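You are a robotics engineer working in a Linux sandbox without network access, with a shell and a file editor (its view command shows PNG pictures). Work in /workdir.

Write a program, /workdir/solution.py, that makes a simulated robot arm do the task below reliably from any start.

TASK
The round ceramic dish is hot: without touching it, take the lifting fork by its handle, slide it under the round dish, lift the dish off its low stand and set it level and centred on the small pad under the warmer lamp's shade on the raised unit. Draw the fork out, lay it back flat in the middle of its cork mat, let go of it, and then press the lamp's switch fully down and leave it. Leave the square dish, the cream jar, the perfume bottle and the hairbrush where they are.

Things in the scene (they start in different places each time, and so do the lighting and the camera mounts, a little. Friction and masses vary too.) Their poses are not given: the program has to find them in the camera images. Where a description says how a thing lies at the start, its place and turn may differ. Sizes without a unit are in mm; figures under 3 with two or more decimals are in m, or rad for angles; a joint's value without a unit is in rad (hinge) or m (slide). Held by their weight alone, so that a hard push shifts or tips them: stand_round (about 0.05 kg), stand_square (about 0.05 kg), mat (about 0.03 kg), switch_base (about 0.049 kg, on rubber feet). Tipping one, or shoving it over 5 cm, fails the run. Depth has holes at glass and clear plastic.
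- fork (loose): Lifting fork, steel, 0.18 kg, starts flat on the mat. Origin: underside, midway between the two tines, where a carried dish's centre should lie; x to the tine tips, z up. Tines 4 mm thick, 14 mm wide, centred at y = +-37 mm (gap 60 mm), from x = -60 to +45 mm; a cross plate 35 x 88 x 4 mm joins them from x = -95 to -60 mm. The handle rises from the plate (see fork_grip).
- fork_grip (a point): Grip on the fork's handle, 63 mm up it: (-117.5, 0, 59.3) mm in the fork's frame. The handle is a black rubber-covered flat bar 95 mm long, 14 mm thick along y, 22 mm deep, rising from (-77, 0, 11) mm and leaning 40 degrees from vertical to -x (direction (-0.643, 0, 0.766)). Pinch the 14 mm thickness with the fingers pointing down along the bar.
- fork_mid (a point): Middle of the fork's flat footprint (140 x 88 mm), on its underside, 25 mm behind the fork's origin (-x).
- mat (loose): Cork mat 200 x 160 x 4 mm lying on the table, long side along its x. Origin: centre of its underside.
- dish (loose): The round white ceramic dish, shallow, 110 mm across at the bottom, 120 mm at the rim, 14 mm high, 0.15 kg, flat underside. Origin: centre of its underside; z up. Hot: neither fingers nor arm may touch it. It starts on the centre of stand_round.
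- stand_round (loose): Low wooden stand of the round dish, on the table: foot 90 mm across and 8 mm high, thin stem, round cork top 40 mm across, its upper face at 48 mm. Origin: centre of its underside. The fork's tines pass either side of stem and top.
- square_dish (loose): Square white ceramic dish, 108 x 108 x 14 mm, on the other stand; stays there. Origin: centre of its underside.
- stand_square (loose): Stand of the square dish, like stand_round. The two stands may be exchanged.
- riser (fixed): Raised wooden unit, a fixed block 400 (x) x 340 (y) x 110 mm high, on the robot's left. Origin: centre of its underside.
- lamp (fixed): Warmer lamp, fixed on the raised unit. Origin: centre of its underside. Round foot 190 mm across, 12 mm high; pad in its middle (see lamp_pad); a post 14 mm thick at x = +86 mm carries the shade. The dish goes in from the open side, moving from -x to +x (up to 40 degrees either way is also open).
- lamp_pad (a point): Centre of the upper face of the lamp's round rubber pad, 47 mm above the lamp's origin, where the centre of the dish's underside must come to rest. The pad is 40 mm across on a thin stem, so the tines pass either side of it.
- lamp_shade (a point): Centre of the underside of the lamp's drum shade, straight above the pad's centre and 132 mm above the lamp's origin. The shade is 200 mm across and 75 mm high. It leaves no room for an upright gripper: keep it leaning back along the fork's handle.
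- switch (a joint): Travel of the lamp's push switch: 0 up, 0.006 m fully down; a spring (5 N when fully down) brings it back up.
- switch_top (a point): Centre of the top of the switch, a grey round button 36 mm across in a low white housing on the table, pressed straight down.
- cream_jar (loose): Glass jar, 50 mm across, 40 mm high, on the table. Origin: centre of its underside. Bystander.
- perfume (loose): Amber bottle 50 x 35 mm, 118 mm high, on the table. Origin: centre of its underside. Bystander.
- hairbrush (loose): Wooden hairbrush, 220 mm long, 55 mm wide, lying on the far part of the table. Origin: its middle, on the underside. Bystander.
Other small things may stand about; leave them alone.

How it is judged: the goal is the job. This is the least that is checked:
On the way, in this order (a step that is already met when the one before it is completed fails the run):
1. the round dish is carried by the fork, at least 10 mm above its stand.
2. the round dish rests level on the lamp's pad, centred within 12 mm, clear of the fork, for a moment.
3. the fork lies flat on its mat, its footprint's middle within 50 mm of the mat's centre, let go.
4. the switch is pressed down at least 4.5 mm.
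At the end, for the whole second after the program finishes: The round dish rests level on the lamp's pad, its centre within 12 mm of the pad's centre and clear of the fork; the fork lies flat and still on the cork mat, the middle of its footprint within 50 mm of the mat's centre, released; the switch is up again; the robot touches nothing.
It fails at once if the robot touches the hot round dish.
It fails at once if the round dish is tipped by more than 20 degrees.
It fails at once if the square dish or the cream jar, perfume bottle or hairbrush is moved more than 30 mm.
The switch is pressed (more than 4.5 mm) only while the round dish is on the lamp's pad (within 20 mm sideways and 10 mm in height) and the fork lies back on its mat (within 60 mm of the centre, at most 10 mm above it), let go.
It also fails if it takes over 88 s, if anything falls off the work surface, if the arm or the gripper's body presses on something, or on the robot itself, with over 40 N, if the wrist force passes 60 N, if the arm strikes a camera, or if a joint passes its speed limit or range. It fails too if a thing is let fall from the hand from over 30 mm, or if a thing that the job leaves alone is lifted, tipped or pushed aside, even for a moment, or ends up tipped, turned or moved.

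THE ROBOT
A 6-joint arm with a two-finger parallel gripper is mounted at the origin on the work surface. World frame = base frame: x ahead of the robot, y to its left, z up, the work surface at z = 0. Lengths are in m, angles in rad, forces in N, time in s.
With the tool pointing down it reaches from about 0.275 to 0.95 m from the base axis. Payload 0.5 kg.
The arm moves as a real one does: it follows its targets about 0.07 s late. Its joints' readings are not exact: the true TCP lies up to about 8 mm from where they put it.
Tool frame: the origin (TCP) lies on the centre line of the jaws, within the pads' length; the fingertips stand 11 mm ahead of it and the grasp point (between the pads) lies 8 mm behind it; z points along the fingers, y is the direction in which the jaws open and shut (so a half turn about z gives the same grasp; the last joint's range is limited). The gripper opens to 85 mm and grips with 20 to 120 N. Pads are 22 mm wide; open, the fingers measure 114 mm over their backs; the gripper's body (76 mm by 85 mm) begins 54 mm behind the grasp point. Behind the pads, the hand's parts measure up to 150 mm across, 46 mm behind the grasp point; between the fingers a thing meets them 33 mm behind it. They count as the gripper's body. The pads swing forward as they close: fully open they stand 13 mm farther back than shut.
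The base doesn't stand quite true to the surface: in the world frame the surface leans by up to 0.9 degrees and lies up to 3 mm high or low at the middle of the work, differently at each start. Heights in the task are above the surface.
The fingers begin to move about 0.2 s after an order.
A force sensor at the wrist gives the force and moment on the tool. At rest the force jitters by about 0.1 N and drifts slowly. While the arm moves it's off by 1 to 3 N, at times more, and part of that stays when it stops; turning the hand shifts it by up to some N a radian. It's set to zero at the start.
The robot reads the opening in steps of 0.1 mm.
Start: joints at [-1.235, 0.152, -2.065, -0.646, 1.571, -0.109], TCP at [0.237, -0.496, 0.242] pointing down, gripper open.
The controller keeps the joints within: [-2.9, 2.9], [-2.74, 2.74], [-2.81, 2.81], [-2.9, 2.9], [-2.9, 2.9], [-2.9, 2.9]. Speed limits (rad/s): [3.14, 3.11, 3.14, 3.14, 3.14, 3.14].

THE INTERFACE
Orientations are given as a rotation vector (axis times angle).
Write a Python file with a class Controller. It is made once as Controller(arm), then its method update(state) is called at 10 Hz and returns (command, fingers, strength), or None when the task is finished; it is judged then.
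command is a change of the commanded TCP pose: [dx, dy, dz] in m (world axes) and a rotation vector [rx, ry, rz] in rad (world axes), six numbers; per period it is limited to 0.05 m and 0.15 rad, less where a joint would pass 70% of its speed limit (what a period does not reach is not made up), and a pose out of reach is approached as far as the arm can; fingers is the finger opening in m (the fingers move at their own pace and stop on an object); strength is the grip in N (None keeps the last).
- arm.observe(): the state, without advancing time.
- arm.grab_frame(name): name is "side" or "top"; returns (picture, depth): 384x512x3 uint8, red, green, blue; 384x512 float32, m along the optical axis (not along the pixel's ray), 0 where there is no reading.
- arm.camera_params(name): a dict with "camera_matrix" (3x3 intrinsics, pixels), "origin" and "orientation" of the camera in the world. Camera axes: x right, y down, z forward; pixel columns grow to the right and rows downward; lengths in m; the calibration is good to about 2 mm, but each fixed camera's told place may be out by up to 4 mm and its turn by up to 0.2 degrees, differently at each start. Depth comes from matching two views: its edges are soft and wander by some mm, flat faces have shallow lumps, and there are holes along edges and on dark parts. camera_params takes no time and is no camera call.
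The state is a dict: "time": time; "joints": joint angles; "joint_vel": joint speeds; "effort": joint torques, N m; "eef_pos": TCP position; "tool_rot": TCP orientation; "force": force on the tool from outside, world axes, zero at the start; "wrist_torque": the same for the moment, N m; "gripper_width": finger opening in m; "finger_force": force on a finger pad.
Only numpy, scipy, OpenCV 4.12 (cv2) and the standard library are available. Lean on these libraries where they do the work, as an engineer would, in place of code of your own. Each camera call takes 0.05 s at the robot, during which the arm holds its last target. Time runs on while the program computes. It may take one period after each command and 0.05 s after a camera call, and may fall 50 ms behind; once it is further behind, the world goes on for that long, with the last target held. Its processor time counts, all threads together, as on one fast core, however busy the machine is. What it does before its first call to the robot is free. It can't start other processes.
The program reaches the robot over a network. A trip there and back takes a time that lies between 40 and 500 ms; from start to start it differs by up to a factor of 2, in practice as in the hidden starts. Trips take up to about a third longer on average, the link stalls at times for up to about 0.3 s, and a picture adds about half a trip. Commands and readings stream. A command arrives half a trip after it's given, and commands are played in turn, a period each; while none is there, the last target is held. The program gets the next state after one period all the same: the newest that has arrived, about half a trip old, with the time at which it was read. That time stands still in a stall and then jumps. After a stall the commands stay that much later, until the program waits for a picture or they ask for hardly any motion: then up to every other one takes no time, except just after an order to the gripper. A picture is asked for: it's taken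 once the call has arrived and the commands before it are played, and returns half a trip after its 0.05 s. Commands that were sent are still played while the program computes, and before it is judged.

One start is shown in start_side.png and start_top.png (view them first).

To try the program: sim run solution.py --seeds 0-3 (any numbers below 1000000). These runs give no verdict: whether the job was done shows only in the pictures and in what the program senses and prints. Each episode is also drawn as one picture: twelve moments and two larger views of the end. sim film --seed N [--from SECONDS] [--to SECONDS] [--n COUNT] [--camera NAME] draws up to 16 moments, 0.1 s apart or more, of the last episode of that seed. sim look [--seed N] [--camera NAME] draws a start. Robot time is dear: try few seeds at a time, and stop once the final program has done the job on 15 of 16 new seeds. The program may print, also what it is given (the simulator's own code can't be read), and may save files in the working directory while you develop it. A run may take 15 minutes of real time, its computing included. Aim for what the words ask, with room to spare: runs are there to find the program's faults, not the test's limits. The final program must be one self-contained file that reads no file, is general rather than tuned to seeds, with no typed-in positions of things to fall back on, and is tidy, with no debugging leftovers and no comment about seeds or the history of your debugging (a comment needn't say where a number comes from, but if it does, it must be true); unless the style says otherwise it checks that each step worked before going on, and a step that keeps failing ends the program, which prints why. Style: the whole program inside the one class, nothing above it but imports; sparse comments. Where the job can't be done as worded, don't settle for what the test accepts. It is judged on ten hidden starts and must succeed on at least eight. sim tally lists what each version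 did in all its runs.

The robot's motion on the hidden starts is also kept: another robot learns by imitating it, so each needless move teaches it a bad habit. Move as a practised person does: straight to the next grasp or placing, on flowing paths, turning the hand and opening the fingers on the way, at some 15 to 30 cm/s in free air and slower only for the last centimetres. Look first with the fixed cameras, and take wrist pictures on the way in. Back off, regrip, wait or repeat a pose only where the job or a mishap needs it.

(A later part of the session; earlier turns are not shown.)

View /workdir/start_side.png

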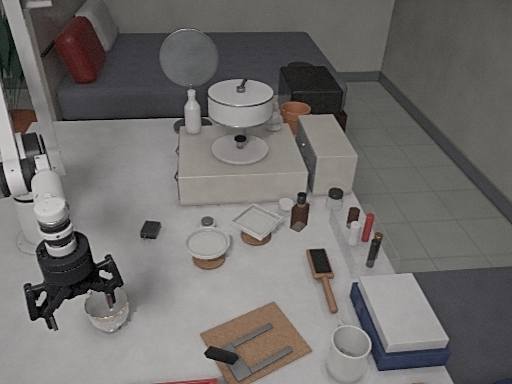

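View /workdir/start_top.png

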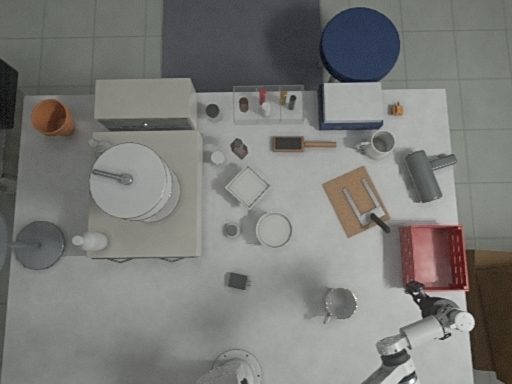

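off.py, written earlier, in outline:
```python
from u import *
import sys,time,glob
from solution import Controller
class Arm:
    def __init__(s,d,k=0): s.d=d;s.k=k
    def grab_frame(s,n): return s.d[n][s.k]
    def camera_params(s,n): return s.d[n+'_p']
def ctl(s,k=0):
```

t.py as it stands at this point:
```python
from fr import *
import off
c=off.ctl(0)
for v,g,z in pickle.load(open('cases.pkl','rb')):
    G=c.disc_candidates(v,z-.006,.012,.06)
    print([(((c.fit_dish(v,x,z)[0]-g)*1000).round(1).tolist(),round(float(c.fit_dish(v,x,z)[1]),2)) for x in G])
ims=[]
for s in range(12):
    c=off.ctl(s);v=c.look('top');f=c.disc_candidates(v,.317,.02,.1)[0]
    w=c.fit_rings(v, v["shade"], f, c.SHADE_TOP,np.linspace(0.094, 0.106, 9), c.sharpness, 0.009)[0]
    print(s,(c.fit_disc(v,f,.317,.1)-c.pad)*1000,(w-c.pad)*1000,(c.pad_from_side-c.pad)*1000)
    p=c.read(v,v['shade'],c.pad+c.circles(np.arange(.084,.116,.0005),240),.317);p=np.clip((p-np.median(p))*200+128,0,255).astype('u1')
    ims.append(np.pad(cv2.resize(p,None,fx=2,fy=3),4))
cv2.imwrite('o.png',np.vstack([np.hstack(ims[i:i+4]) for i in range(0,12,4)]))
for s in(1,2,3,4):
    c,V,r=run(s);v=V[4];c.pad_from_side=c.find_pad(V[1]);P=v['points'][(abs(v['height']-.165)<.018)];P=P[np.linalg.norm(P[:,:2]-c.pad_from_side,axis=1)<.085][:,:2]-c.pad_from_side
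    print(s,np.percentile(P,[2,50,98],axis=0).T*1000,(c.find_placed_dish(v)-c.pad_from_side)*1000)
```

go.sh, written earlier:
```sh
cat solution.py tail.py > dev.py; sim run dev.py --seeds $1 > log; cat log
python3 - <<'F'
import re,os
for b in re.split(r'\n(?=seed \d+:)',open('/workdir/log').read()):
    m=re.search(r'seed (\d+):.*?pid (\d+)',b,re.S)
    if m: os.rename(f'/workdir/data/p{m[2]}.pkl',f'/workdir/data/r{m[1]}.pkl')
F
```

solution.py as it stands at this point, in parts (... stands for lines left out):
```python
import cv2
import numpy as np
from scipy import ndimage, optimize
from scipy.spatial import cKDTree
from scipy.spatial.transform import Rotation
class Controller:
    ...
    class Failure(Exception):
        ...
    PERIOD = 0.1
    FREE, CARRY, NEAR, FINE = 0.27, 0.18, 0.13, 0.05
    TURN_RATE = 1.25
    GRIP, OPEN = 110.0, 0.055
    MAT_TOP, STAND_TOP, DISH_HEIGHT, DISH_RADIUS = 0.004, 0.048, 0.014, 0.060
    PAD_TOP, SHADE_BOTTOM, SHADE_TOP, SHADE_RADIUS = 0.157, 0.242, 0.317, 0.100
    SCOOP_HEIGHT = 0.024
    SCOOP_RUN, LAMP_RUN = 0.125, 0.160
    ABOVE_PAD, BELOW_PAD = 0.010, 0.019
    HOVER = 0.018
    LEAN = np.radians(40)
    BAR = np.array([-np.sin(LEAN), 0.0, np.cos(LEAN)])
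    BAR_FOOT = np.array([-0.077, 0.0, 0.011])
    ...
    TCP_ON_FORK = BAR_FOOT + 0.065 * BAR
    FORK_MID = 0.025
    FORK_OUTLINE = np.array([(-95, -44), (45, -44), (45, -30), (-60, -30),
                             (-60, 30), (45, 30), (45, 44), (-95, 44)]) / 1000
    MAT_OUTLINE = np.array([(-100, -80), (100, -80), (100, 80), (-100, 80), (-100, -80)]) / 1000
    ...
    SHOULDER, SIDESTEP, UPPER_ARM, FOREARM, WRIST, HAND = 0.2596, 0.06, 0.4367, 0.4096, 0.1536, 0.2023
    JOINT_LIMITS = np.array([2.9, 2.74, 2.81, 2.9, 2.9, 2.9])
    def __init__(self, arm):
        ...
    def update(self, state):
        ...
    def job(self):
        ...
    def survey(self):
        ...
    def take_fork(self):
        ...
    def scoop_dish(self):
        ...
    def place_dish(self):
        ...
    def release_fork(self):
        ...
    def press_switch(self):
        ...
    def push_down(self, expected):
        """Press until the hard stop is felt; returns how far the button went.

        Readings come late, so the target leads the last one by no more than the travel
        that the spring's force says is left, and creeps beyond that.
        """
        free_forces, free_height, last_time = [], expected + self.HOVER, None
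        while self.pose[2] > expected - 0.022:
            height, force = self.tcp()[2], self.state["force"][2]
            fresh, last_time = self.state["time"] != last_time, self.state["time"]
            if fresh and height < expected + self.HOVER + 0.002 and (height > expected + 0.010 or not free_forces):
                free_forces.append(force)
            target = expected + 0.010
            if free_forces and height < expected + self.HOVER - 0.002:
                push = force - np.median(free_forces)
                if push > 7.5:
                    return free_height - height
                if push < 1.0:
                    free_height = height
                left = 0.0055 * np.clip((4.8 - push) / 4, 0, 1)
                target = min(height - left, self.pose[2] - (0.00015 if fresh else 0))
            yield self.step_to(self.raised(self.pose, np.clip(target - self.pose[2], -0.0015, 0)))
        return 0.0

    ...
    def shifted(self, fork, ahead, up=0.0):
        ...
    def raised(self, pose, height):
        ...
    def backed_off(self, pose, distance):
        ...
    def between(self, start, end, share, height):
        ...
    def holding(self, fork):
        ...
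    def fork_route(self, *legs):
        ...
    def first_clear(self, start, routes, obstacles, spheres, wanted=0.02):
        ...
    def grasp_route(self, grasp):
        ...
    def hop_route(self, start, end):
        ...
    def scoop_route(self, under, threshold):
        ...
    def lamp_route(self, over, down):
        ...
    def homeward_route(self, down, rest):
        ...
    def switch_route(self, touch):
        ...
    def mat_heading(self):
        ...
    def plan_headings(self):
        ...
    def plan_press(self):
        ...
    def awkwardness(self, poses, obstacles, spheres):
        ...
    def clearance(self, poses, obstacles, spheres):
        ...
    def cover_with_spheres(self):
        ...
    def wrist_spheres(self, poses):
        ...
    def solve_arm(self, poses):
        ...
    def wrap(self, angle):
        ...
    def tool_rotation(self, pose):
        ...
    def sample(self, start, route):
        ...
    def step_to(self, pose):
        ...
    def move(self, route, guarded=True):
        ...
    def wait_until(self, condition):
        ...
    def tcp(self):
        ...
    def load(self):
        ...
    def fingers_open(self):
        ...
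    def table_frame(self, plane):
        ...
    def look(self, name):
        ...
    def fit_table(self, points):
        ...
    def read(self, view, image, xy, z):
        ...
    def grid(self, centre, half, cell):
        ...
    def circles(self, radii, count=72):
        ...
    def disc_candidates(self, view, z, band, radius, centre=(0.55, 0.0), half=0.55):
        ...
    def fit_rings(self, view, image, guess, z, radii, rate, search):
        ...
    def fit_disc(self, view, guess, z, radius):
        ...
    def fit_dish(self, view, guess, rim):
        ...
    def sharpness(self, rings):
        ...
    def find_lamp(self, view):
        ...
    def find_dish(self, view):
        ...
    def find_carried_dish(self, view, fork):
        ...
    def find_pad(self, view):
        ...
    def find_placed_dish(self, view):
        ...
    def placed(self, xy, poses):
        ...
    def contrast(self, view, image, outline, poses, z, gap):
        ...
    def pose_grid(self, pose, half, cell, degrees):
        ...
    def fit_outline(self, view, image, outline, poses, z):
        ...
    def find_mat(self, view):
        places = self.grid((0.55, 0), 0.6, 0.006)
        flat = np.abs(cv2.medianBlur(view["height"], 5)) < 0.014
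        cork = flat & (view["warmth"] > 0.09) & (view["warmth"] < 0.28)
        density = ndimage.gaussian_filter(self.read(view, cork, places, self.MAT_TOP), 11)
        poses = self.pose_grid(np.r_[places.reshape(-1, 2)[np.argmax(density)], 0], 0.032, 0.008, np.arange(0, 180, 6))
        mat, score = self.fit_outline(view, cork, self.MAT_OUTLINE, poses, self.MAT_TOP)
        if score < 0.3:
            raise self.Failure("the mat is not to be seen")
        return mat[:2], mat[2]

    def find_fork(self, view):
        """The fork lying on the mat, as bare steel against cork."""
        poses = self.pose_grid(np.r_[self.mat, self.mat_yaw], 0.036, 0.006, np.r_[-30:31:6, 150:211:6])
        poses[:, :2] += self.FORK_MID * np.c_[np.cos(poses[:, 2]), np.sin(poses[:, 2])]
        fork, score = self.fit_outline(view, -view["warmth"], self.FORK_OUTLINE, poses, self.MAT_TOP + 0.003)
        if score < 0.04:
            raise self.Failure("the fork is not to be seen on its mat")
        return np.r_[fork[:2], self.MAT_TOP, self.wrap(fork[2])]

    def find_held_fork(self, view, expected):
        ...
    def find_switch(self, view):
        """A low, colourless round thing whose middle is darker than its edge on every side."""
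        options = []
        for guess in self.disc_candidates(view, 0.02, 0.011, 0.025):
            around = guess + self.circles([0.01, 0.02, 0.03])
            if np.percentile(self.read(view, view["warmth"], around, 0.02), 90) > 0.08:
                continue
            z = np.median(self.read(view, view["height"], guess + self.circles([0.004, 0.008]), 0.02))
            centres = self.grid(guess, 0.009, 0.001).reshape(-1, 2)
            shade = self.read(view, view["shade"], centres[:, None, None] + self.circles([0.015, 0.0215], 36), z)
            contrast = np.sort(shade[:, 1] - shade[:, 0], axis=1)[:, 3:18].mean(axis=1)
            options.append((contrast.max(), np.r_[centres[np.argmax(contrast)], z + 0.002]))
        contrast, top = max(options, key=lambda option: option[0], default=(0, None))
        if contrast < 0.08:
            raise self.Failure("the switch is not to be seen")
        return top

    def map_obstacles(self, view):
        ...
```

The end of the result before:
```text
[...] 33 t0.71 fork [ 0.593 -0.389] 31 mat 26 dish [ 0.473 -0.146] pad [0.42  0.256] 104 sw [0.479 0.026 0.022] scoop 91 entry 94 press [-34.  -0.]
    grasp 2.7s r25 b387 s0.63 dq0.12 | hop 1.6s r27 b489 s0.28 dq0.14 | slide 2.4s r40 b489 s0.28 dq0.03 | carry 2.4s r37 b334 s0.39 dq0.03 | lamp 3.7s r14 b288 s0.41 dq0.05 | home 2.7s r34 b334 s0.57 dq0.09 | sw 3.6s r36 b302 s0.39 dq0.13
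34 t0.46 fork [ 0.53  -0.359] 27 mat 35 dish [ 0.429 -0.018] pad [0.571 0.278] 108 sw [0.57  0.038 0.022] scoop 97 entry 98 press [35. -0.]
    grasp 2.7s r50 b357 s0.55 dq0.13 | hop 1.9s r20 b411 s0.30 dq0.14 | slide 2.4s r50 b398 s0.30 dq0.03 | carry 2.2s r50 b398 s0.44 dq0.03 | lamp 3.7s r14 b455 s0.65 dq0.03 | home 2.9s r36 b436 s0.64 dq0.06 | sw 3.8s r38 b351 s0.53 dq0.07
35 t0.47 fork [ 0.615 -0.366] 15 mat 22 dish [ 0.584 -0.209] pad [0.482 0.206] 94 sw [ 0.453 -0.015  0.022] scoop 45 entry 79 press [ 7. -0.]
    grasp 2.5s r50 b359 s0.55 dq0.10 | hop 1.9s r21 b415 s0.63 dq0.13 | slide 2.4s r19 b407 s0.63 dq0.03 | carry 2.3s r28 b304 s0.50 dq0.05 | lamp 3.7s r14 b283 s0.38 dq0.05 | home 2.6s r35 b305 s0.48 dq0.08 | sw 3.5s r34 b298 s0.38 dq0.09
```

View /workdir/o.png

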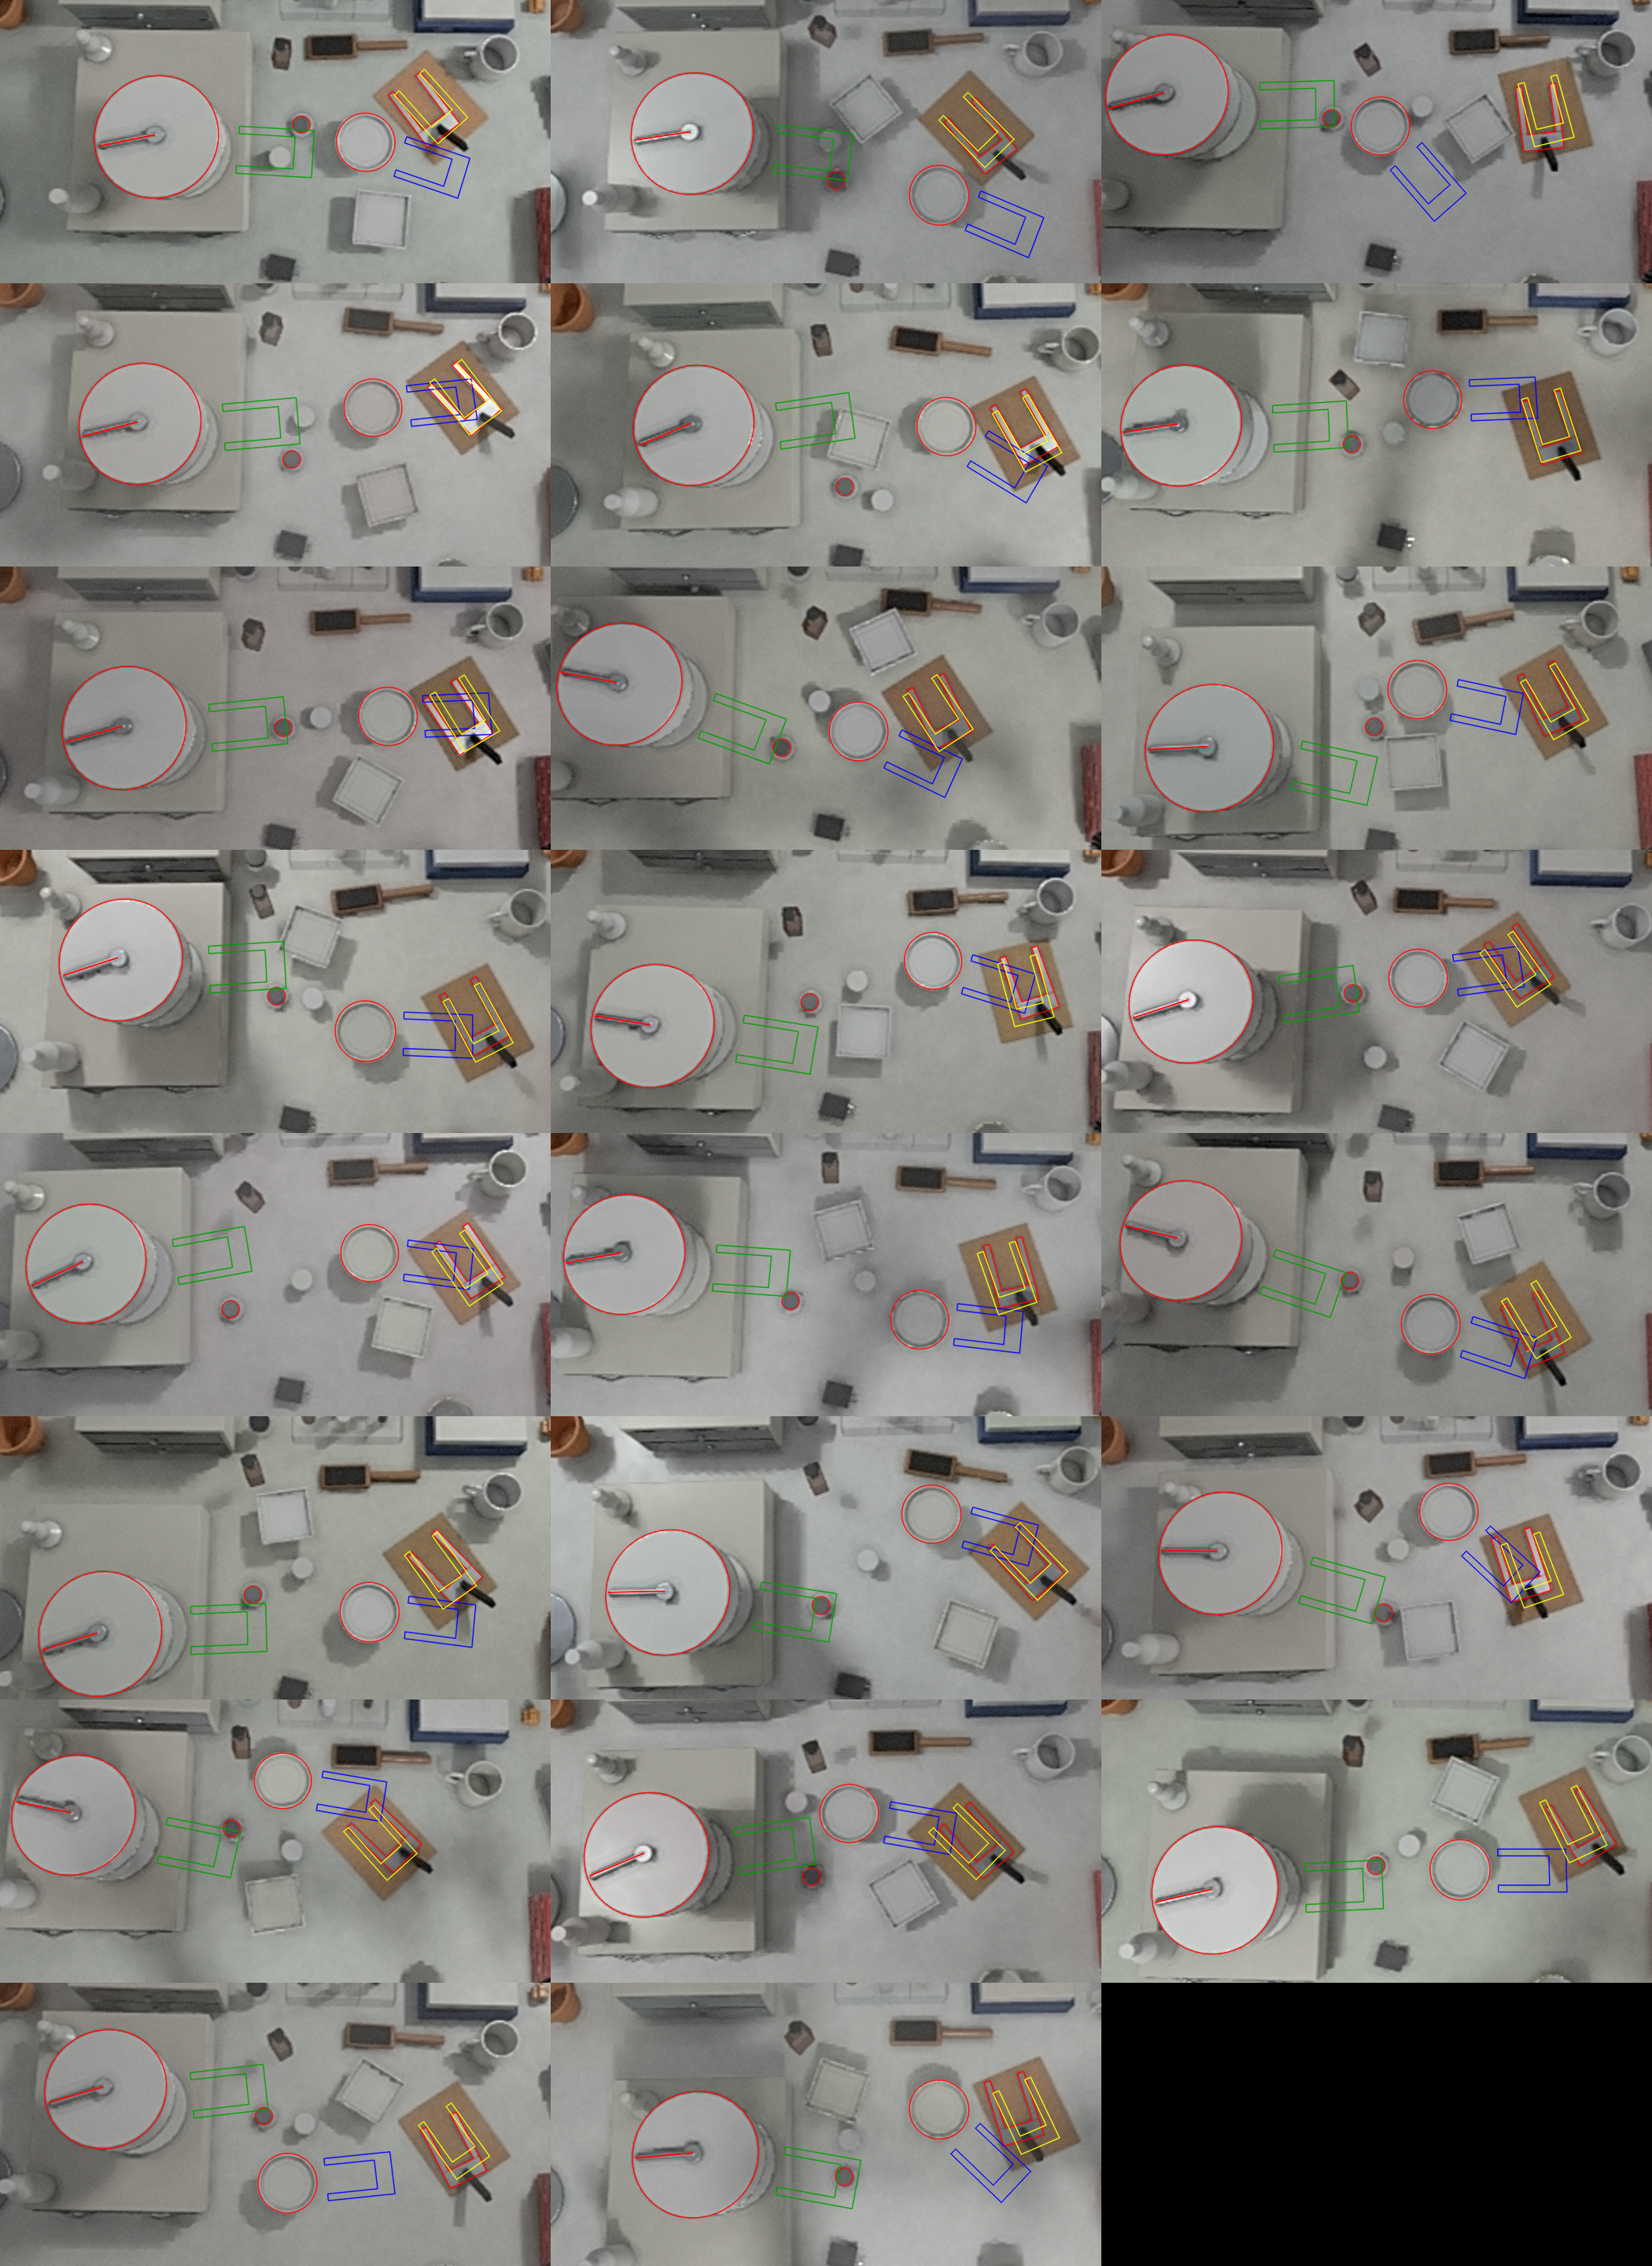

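```bash
cd /workdir; cat > t.py <<'E'
from off import *
for s in range(36):
    d=load(s);c=Controller(Arm(d));v=c.look('top');sc=[]
    fo=c.fit_outline
    def w(*a):
        r=fo(*a);sc.append(round(float(r[1]),3));return r
    c.fit_outline=w
    c.mat,c.mat_yaw=c.find_mat(v)
    try:c.find_fork(v)
    except Exception as e:pass
    o=[]
    for guess in c.disc_candidates(v, 0.02, 0.011, 0.025):
        wm=np.percentile(c.read(v, v["warmth"], guess + c.circles([0.01, 0.02, 0.03]), 0.02), 90)
        z = np.median(c.read(v, v["height"], guess + c.circles([0.004, 0.008]), 0.02))
        centres = c.grid(guess, 0.009, 0.001).reshape(-1, 2)
        shade = c.read(v, v["shade"], centres[:, None, None] + c.circles([0.015, 0.0215], 36), z)
        contrast = np.sort(shade[:, 1] - shade[:, 0], axis=1)[:, 3:18].mean(axis=1)
        if wm<.08:o.append((round(float(contrast.max()),2),round(float(wm),2)))
    tw=np.median(v['warmth'][(abs(v['height'])<.003)&v['valid']]);mw=np.percentile(c.read(v,v['warmth'],c.grid(c.mat,.06,.003),.004),75)
    print(s,sc,'table %.3f mat %.3f'%(tw,mw),sorted(o)[::-1][:3],c.mat)
    if s==17: cv2.imwrite('o.png',cv2.resize(np.hstack([d['top'][0][0][...,::-1],cv2.applyColorMap(np.clip(v['warmth']/.3*255,0,255).astype('u1'),cv2.COLORMAP_TURBO)]),None,fx=1.7,fy=1.7))
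E
python3 t.py
```

View /workdir/o.png

```text
0 [0.67, 0.061] table 0.013 mat 0.147 [(0.31, 0.01), (0.02, 0.01), (-0.02, 0.01)] [ 0.603 -0.356]
1 [0.736, 0.065] table 0.002 mat 0.165 [(0.23, 0.0), (0.04, 0.02), (0.01, 0.0)] [ 0.48  -0.351]
2 [0.682, 0.051] table -0.002 mat 0.158 [(0.19, -0.0), (0.05, -0.0), (0.0, -0.0)] [ 0.549 -0.395]
3 [0.713, 0.058] table 0.011 mat 0.149 [(0.25, 0.01), (0.02, 0.01), (0.01, 0.01)] [ 0.509 -0.342]
4 [0.655, 0.065] table 0.010 mat 0.155 [(0.23, 0.01), (0.02, 0.01), (0.0, 0.0)] [ 0.493 -0.309]
5 [0.57, 0.047] table 0.002 mat 0.155 [(0.18, 0.0), (0.1, 0.0), (0.03, 0.0)] [ 0.605 -0.375]
6 [0.446, 0.051] table -0.002 mat 0.125 [(0.27, -0.0), (0.07, 0.08), (0.06, 0.07)] [ 0.575 -0.426]
7 [0.545, 0.056] table 0.006 mat 0.142 [(0.32, 0.01), (0.02, 0.02), (0.02, 0.0)] [ 0.499 -0.249]
8 [0.676, 0.063] table 0.013 mat 0.147 [(0.17, 0.01), (0.02, 0.01), (0.01, 0.01)] [ 0.541 -0.405]
9 [0.87, 0.056] table 0.019 mat 0.158 [(0.23, 0.02), (0.03, 0.02), (-0.02, 0.01)] [ 0.601 -0.291]
10 [0.625, 0.06] table 0.012 mat 0.146 [(0.28, 0.01), (0.06, 0.0), (0.01, 0.0)] [ 0.539 -0.325]
11 [0.668, 0.064] table 0.013 mat 0.155 [(0.28, 0.01), (0.03, 0.01), (0.03, 0.01)] [ 0.573 -0.391]
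12 [0.714, 0.068] table 0.002 mat 0.158 [(0.31, 0.0), (0.04, 0.0), (0.01, 0.0)] [ 0.635 -0.327]
13 [0.464, 0.055] table -0.002 mat 0.136 [(0.18, -0.0), (0.08, 0.06), (0.07, 0.07)] [ 0.573 -0.301]
14 [0.54, 0.067] table -0.002 mat 0.151 [(0.26, -0.0), (0.05, -0.0), (0.03, -0.0)] [ 0.607 -0.353]
15 [0.448, 0.058] table 0.004 mat 0.127 [(0.23, 0.01), (0.07, 0.07), (0.02, 0.08)] [ 0.609 -0.375]
16 [0.469, 0.065] table 0.006 mat 0.135 [(0.26, 0.01), (0.01, 0.01), (-0.04, 0.0)] [ 0.543 -0.395]
17 [0.461, 0.039] table -0.002 mat 0.136 [(0.22, 0.0), (0.06, 0.07), (0.04, 0.08)] [ 0.565 -0.326]
18 [0.684, 0.071] table 0.019 mat 0.152 [(0.23, 0.02), (0.06, 0.02), (-0.0, 0.01)] [ 0.539 -0.34 ]
19 [0.558, 0.067] table 0.014 mat 0.138 [(0.3, 0.01), (0.02, 0.01), (0.01, 0.01)] [ 0.556 -0.397]
20 [0.516, 0.056] table 0.015 mat 0.135 [(0.33, 0.01), (0.07, 0.08), (0.03, 0.01)] [ 0.532 -0.244]
21 [0.686, 0.053] table 0.012 mat 0.148 [(0.25, 0.01), (0.05, 0.02), (0.04, 0.07)] [ 0.581 -0.379]
22 [0.731, 0.064] table 0.013 mat 0.150 [(0.36, 0.01), (0.05, 0.01), (0.03, 0.02)] [ 0.487 -0.391]
23 [0.617, 0.064] table 0.011 mat 0.142 [(0.24, 0.01), (0.03, 0.02), (0.01, 0.01)] [ 0.545 -0.418]
24 [0.581, 0.053] table 0.011 mat 0.141 [(0.25, 0.01), (0.02, 0.01), (0.02, 0.01)] [ 0.609 -0.255]
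25 [0.444, 0.054] table 0.006 mat 0.128 [(0.18, 0.01), (0.04, 0.06), (0.03, 0.08)] [ 0.539 -0.396]
26 [0.476, 0.053] table -0.002 mat 0.134 [(0.28, -0.0), (0.05, 0.0), (0.01, -0.0)] [ 0.541 -0.369]
27 [0.662, 0.058] table 0.007 mat 0.153 [(0.22, 0.01), (0.01, 0.01), (0.0, 0.01)] [ 0.447 -0.316]
28 [0.641, 0.065] table 0.015 mat 0.147 [(0.26, 0.01), (0.01, 0.01), (0.0, 0.01)] [ 0.544 -0.317]
29 [0.555, 0.062] table 0.000 mat 0.156 [(0.28, -0.0), (0.05, 0.0), (0.02, 0.0)] [ 0.541 -0.386]
30 [0.548, 0.063] table 0.005 mat 0.140 [(0.13, 0.01), (0.01, 0.01), (-0.01, 0.01)] [ 0.535 -0.313]
31 [0.673, 0.052] table 0.004 mat 0.149 [(0.24, 0.0), (0.05, 0.01), (0.01, 0.01)] [ 0.576 -0.227]
32 [0.591, 0.054] table 0.002 mat 0.154 [(0.17, 0.01), (0.02, 0.0), (0.01, 0.01)] [ 0.527 -0.279]
33 [0.694, 0.059] table 0.010 mat 0.143 [(0.34, 0.01), (0.0, 0.01), (-0.04, 0.0)] [ 0.577 -0.385]
34 [0.447, 0.052] table 0.005 mat 0.129 [(0.23, 0.01), (0.03, 0.07), (0.0, 0.0)] [ 0.527 -0.372]
35 [0.422, 0.046] table 0.002 mat 0.133 [(0.19, 0.0), (0.05, 0.07), (0.02, 0.0)] [ 0.575 -0.397]
```

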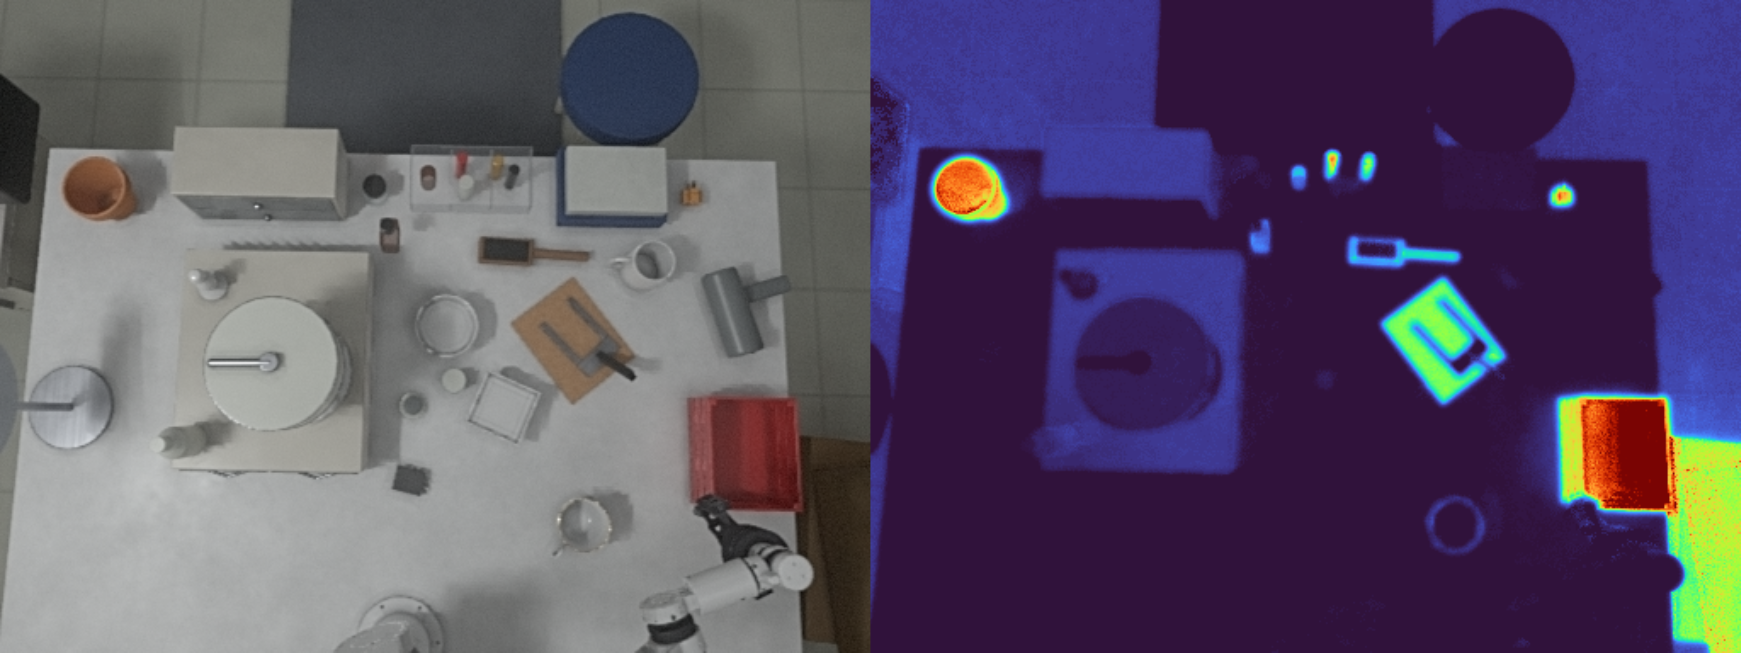

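```bash
cd /workdir; python3 - <<'E'
s=open('solution.py').read()
s=s.replace("if score < 0.04:","if score < 0.022:").replace('view["warmth"] > 0.09','view["warmth"] > 0.07').replace("90) > 0.08:","90) > 0.05:").replace("if contrast < 0.08:","if contrast < 0.06:")
s=s.replace('''            z = np.median(self.read(view, view["height"], guess + self.circles([0.004, 0.008]), 0.02))
''','')
s=s.replace('''            around = guess + self.circles([0.01, 0.02, 0.03])
            if np.percentile(self.read(view, view["warmth"], around, 0.02), 90) > 0.05:
''','''            z = np.median(self.read(view, view["height"], guess + self.circles([0.004, 0.008]), 0.02))
            warmth = self.read(view, view["warmth"], guess + self.circles([0.01, 0.02, 0.03]), 0.02)
            if not 0.014 < z < 0.032 or np.percentile(warmth, 90) > 0.05:
''')
s=s.replace('''        while self.pose[2] > expected - 0.022:
''','''        for _ in range(100):
            if self.pose[2] < expected - 0.022:
                break
''')
open('solution.py','w').write(s)
E
export OMP_NUM_THREADS=1 OPENBLAS_NUM_THREADS=1; python3 off.py $(seq 0 35) | grep -v '^ ' | cut -c1-150 | awk '{print}' | grep -vc scoop; python3 off.py 17 14 6; bash go.sh 14,17,6 2>&1 | tail -20
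```

```text
0
17 t0.55 fork [ 0.588 -0.32 ] 43 mat 38 dish [ 0.581 -0.071] pad [0.486 0.193] 94 sw [ 0.432 -0.01   0.025] scoop 93 entry 94 press [68. -0.]
    grasp 2.9s r50 b376 s0.62 dq0.13 | hop 1.6s r23 b483 s0.43 dq0.12 | slide 2.4s r37 b536 s0.43 dq0.03 | carry 1.8s r29 b419 s0.57 dq0.04 | lamp 3.7s r14 b359 s0.59 dq0.04 | home 2.3s r38 b417 s0.63 dq0.09 | sw 3.3s r38 b281 s0.33 dq0.08
14 t0.54 fork [ 0.617 -0.337] 7 mat 15 dish [ 0.559 -0.001] pad [0.573 0.336] 108 sw [0.577 0.105 0.025] scoop 42 entry 93 press [75. -0.]
    grasp 2.4s r50 b333 s0.46 dq0.12 | hop 2.4s r23 b227 s0.19 dq0.09 | slide 2.4s r19 b228 s0.19 dq0.04 | carry 2.1s r21 b263 s0.28 dq0.12 | lamp 3.7s r14 b438 s0.63 dq0.04 | home 2.8s r32 b392 s0.63 dq0.08 | sw 3.7s r29 b364 s0.56 dq0.07
6 t0.54 fork [ 0.578 -0.402] 29 mat 31 dish [ 0.545 -0.204] pad [0.522 0.298] 102 sw [0.52  0.046 0.023] scoop 89 entry 92 press [61. -0.]
    grasp 2.7s r13 b385 s0.63 dq0.12 | hop 1.6s r15 b481 s0.32 dq0.15 | slide 2.4s r46 b572 s0.32 dq0.03 | carry 2.9s r47 b401 s0.43 dq0.03 | lamp 3.7s r14 b380 s0.62 dq0.04 | home 3.0s r20 b394 s0.63 dq0.05 | sw 3.9s r17 b351 s0.54 dq0.07
seed 14: ran (26.78 s, 0.6 s of it while the program computed)
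  peaks (forces smoothed over 0.04 s; joint_speed as a share of its limit): {'wrist_N': 10.73, 'joint_speed': 0.38}
  printed:
    Done: the dish is on the pad, the fork on its mat and the switch was pressed.
    pid 10445
seed 17: ran (24.66 s, 0.64 s of it while the program computed)
  peaks (forces smoothed over 0.04 s; joint_speed as a share of its limit): {'wrist_N': 13.34, 'joint_speed': 0.39}
  printed:
    Done: the dish is on the pad, the fork on its mat and the switch was pressed.
    pid 10447
seed 6: ran (26.67 s, 0.76 s of it while the program computed)
  peaks (forces smoothed over 0.04 s; joint_speed as a share of its limit): {'wrist_N': 11.58, 'joint_speed': 0.46}
  printed:
    Done: the dish is on the pad, the fork on its mat and the switch was pressed.
    pid 10449
seed 6 drawn, picture: /workdir/pics/film_44_6.png
seed 14 drawn, picture: /workdir/pics/film_44_14.png
seed 17 drawn, picture: /workdir/pics/film_44_17.png
3 run
```

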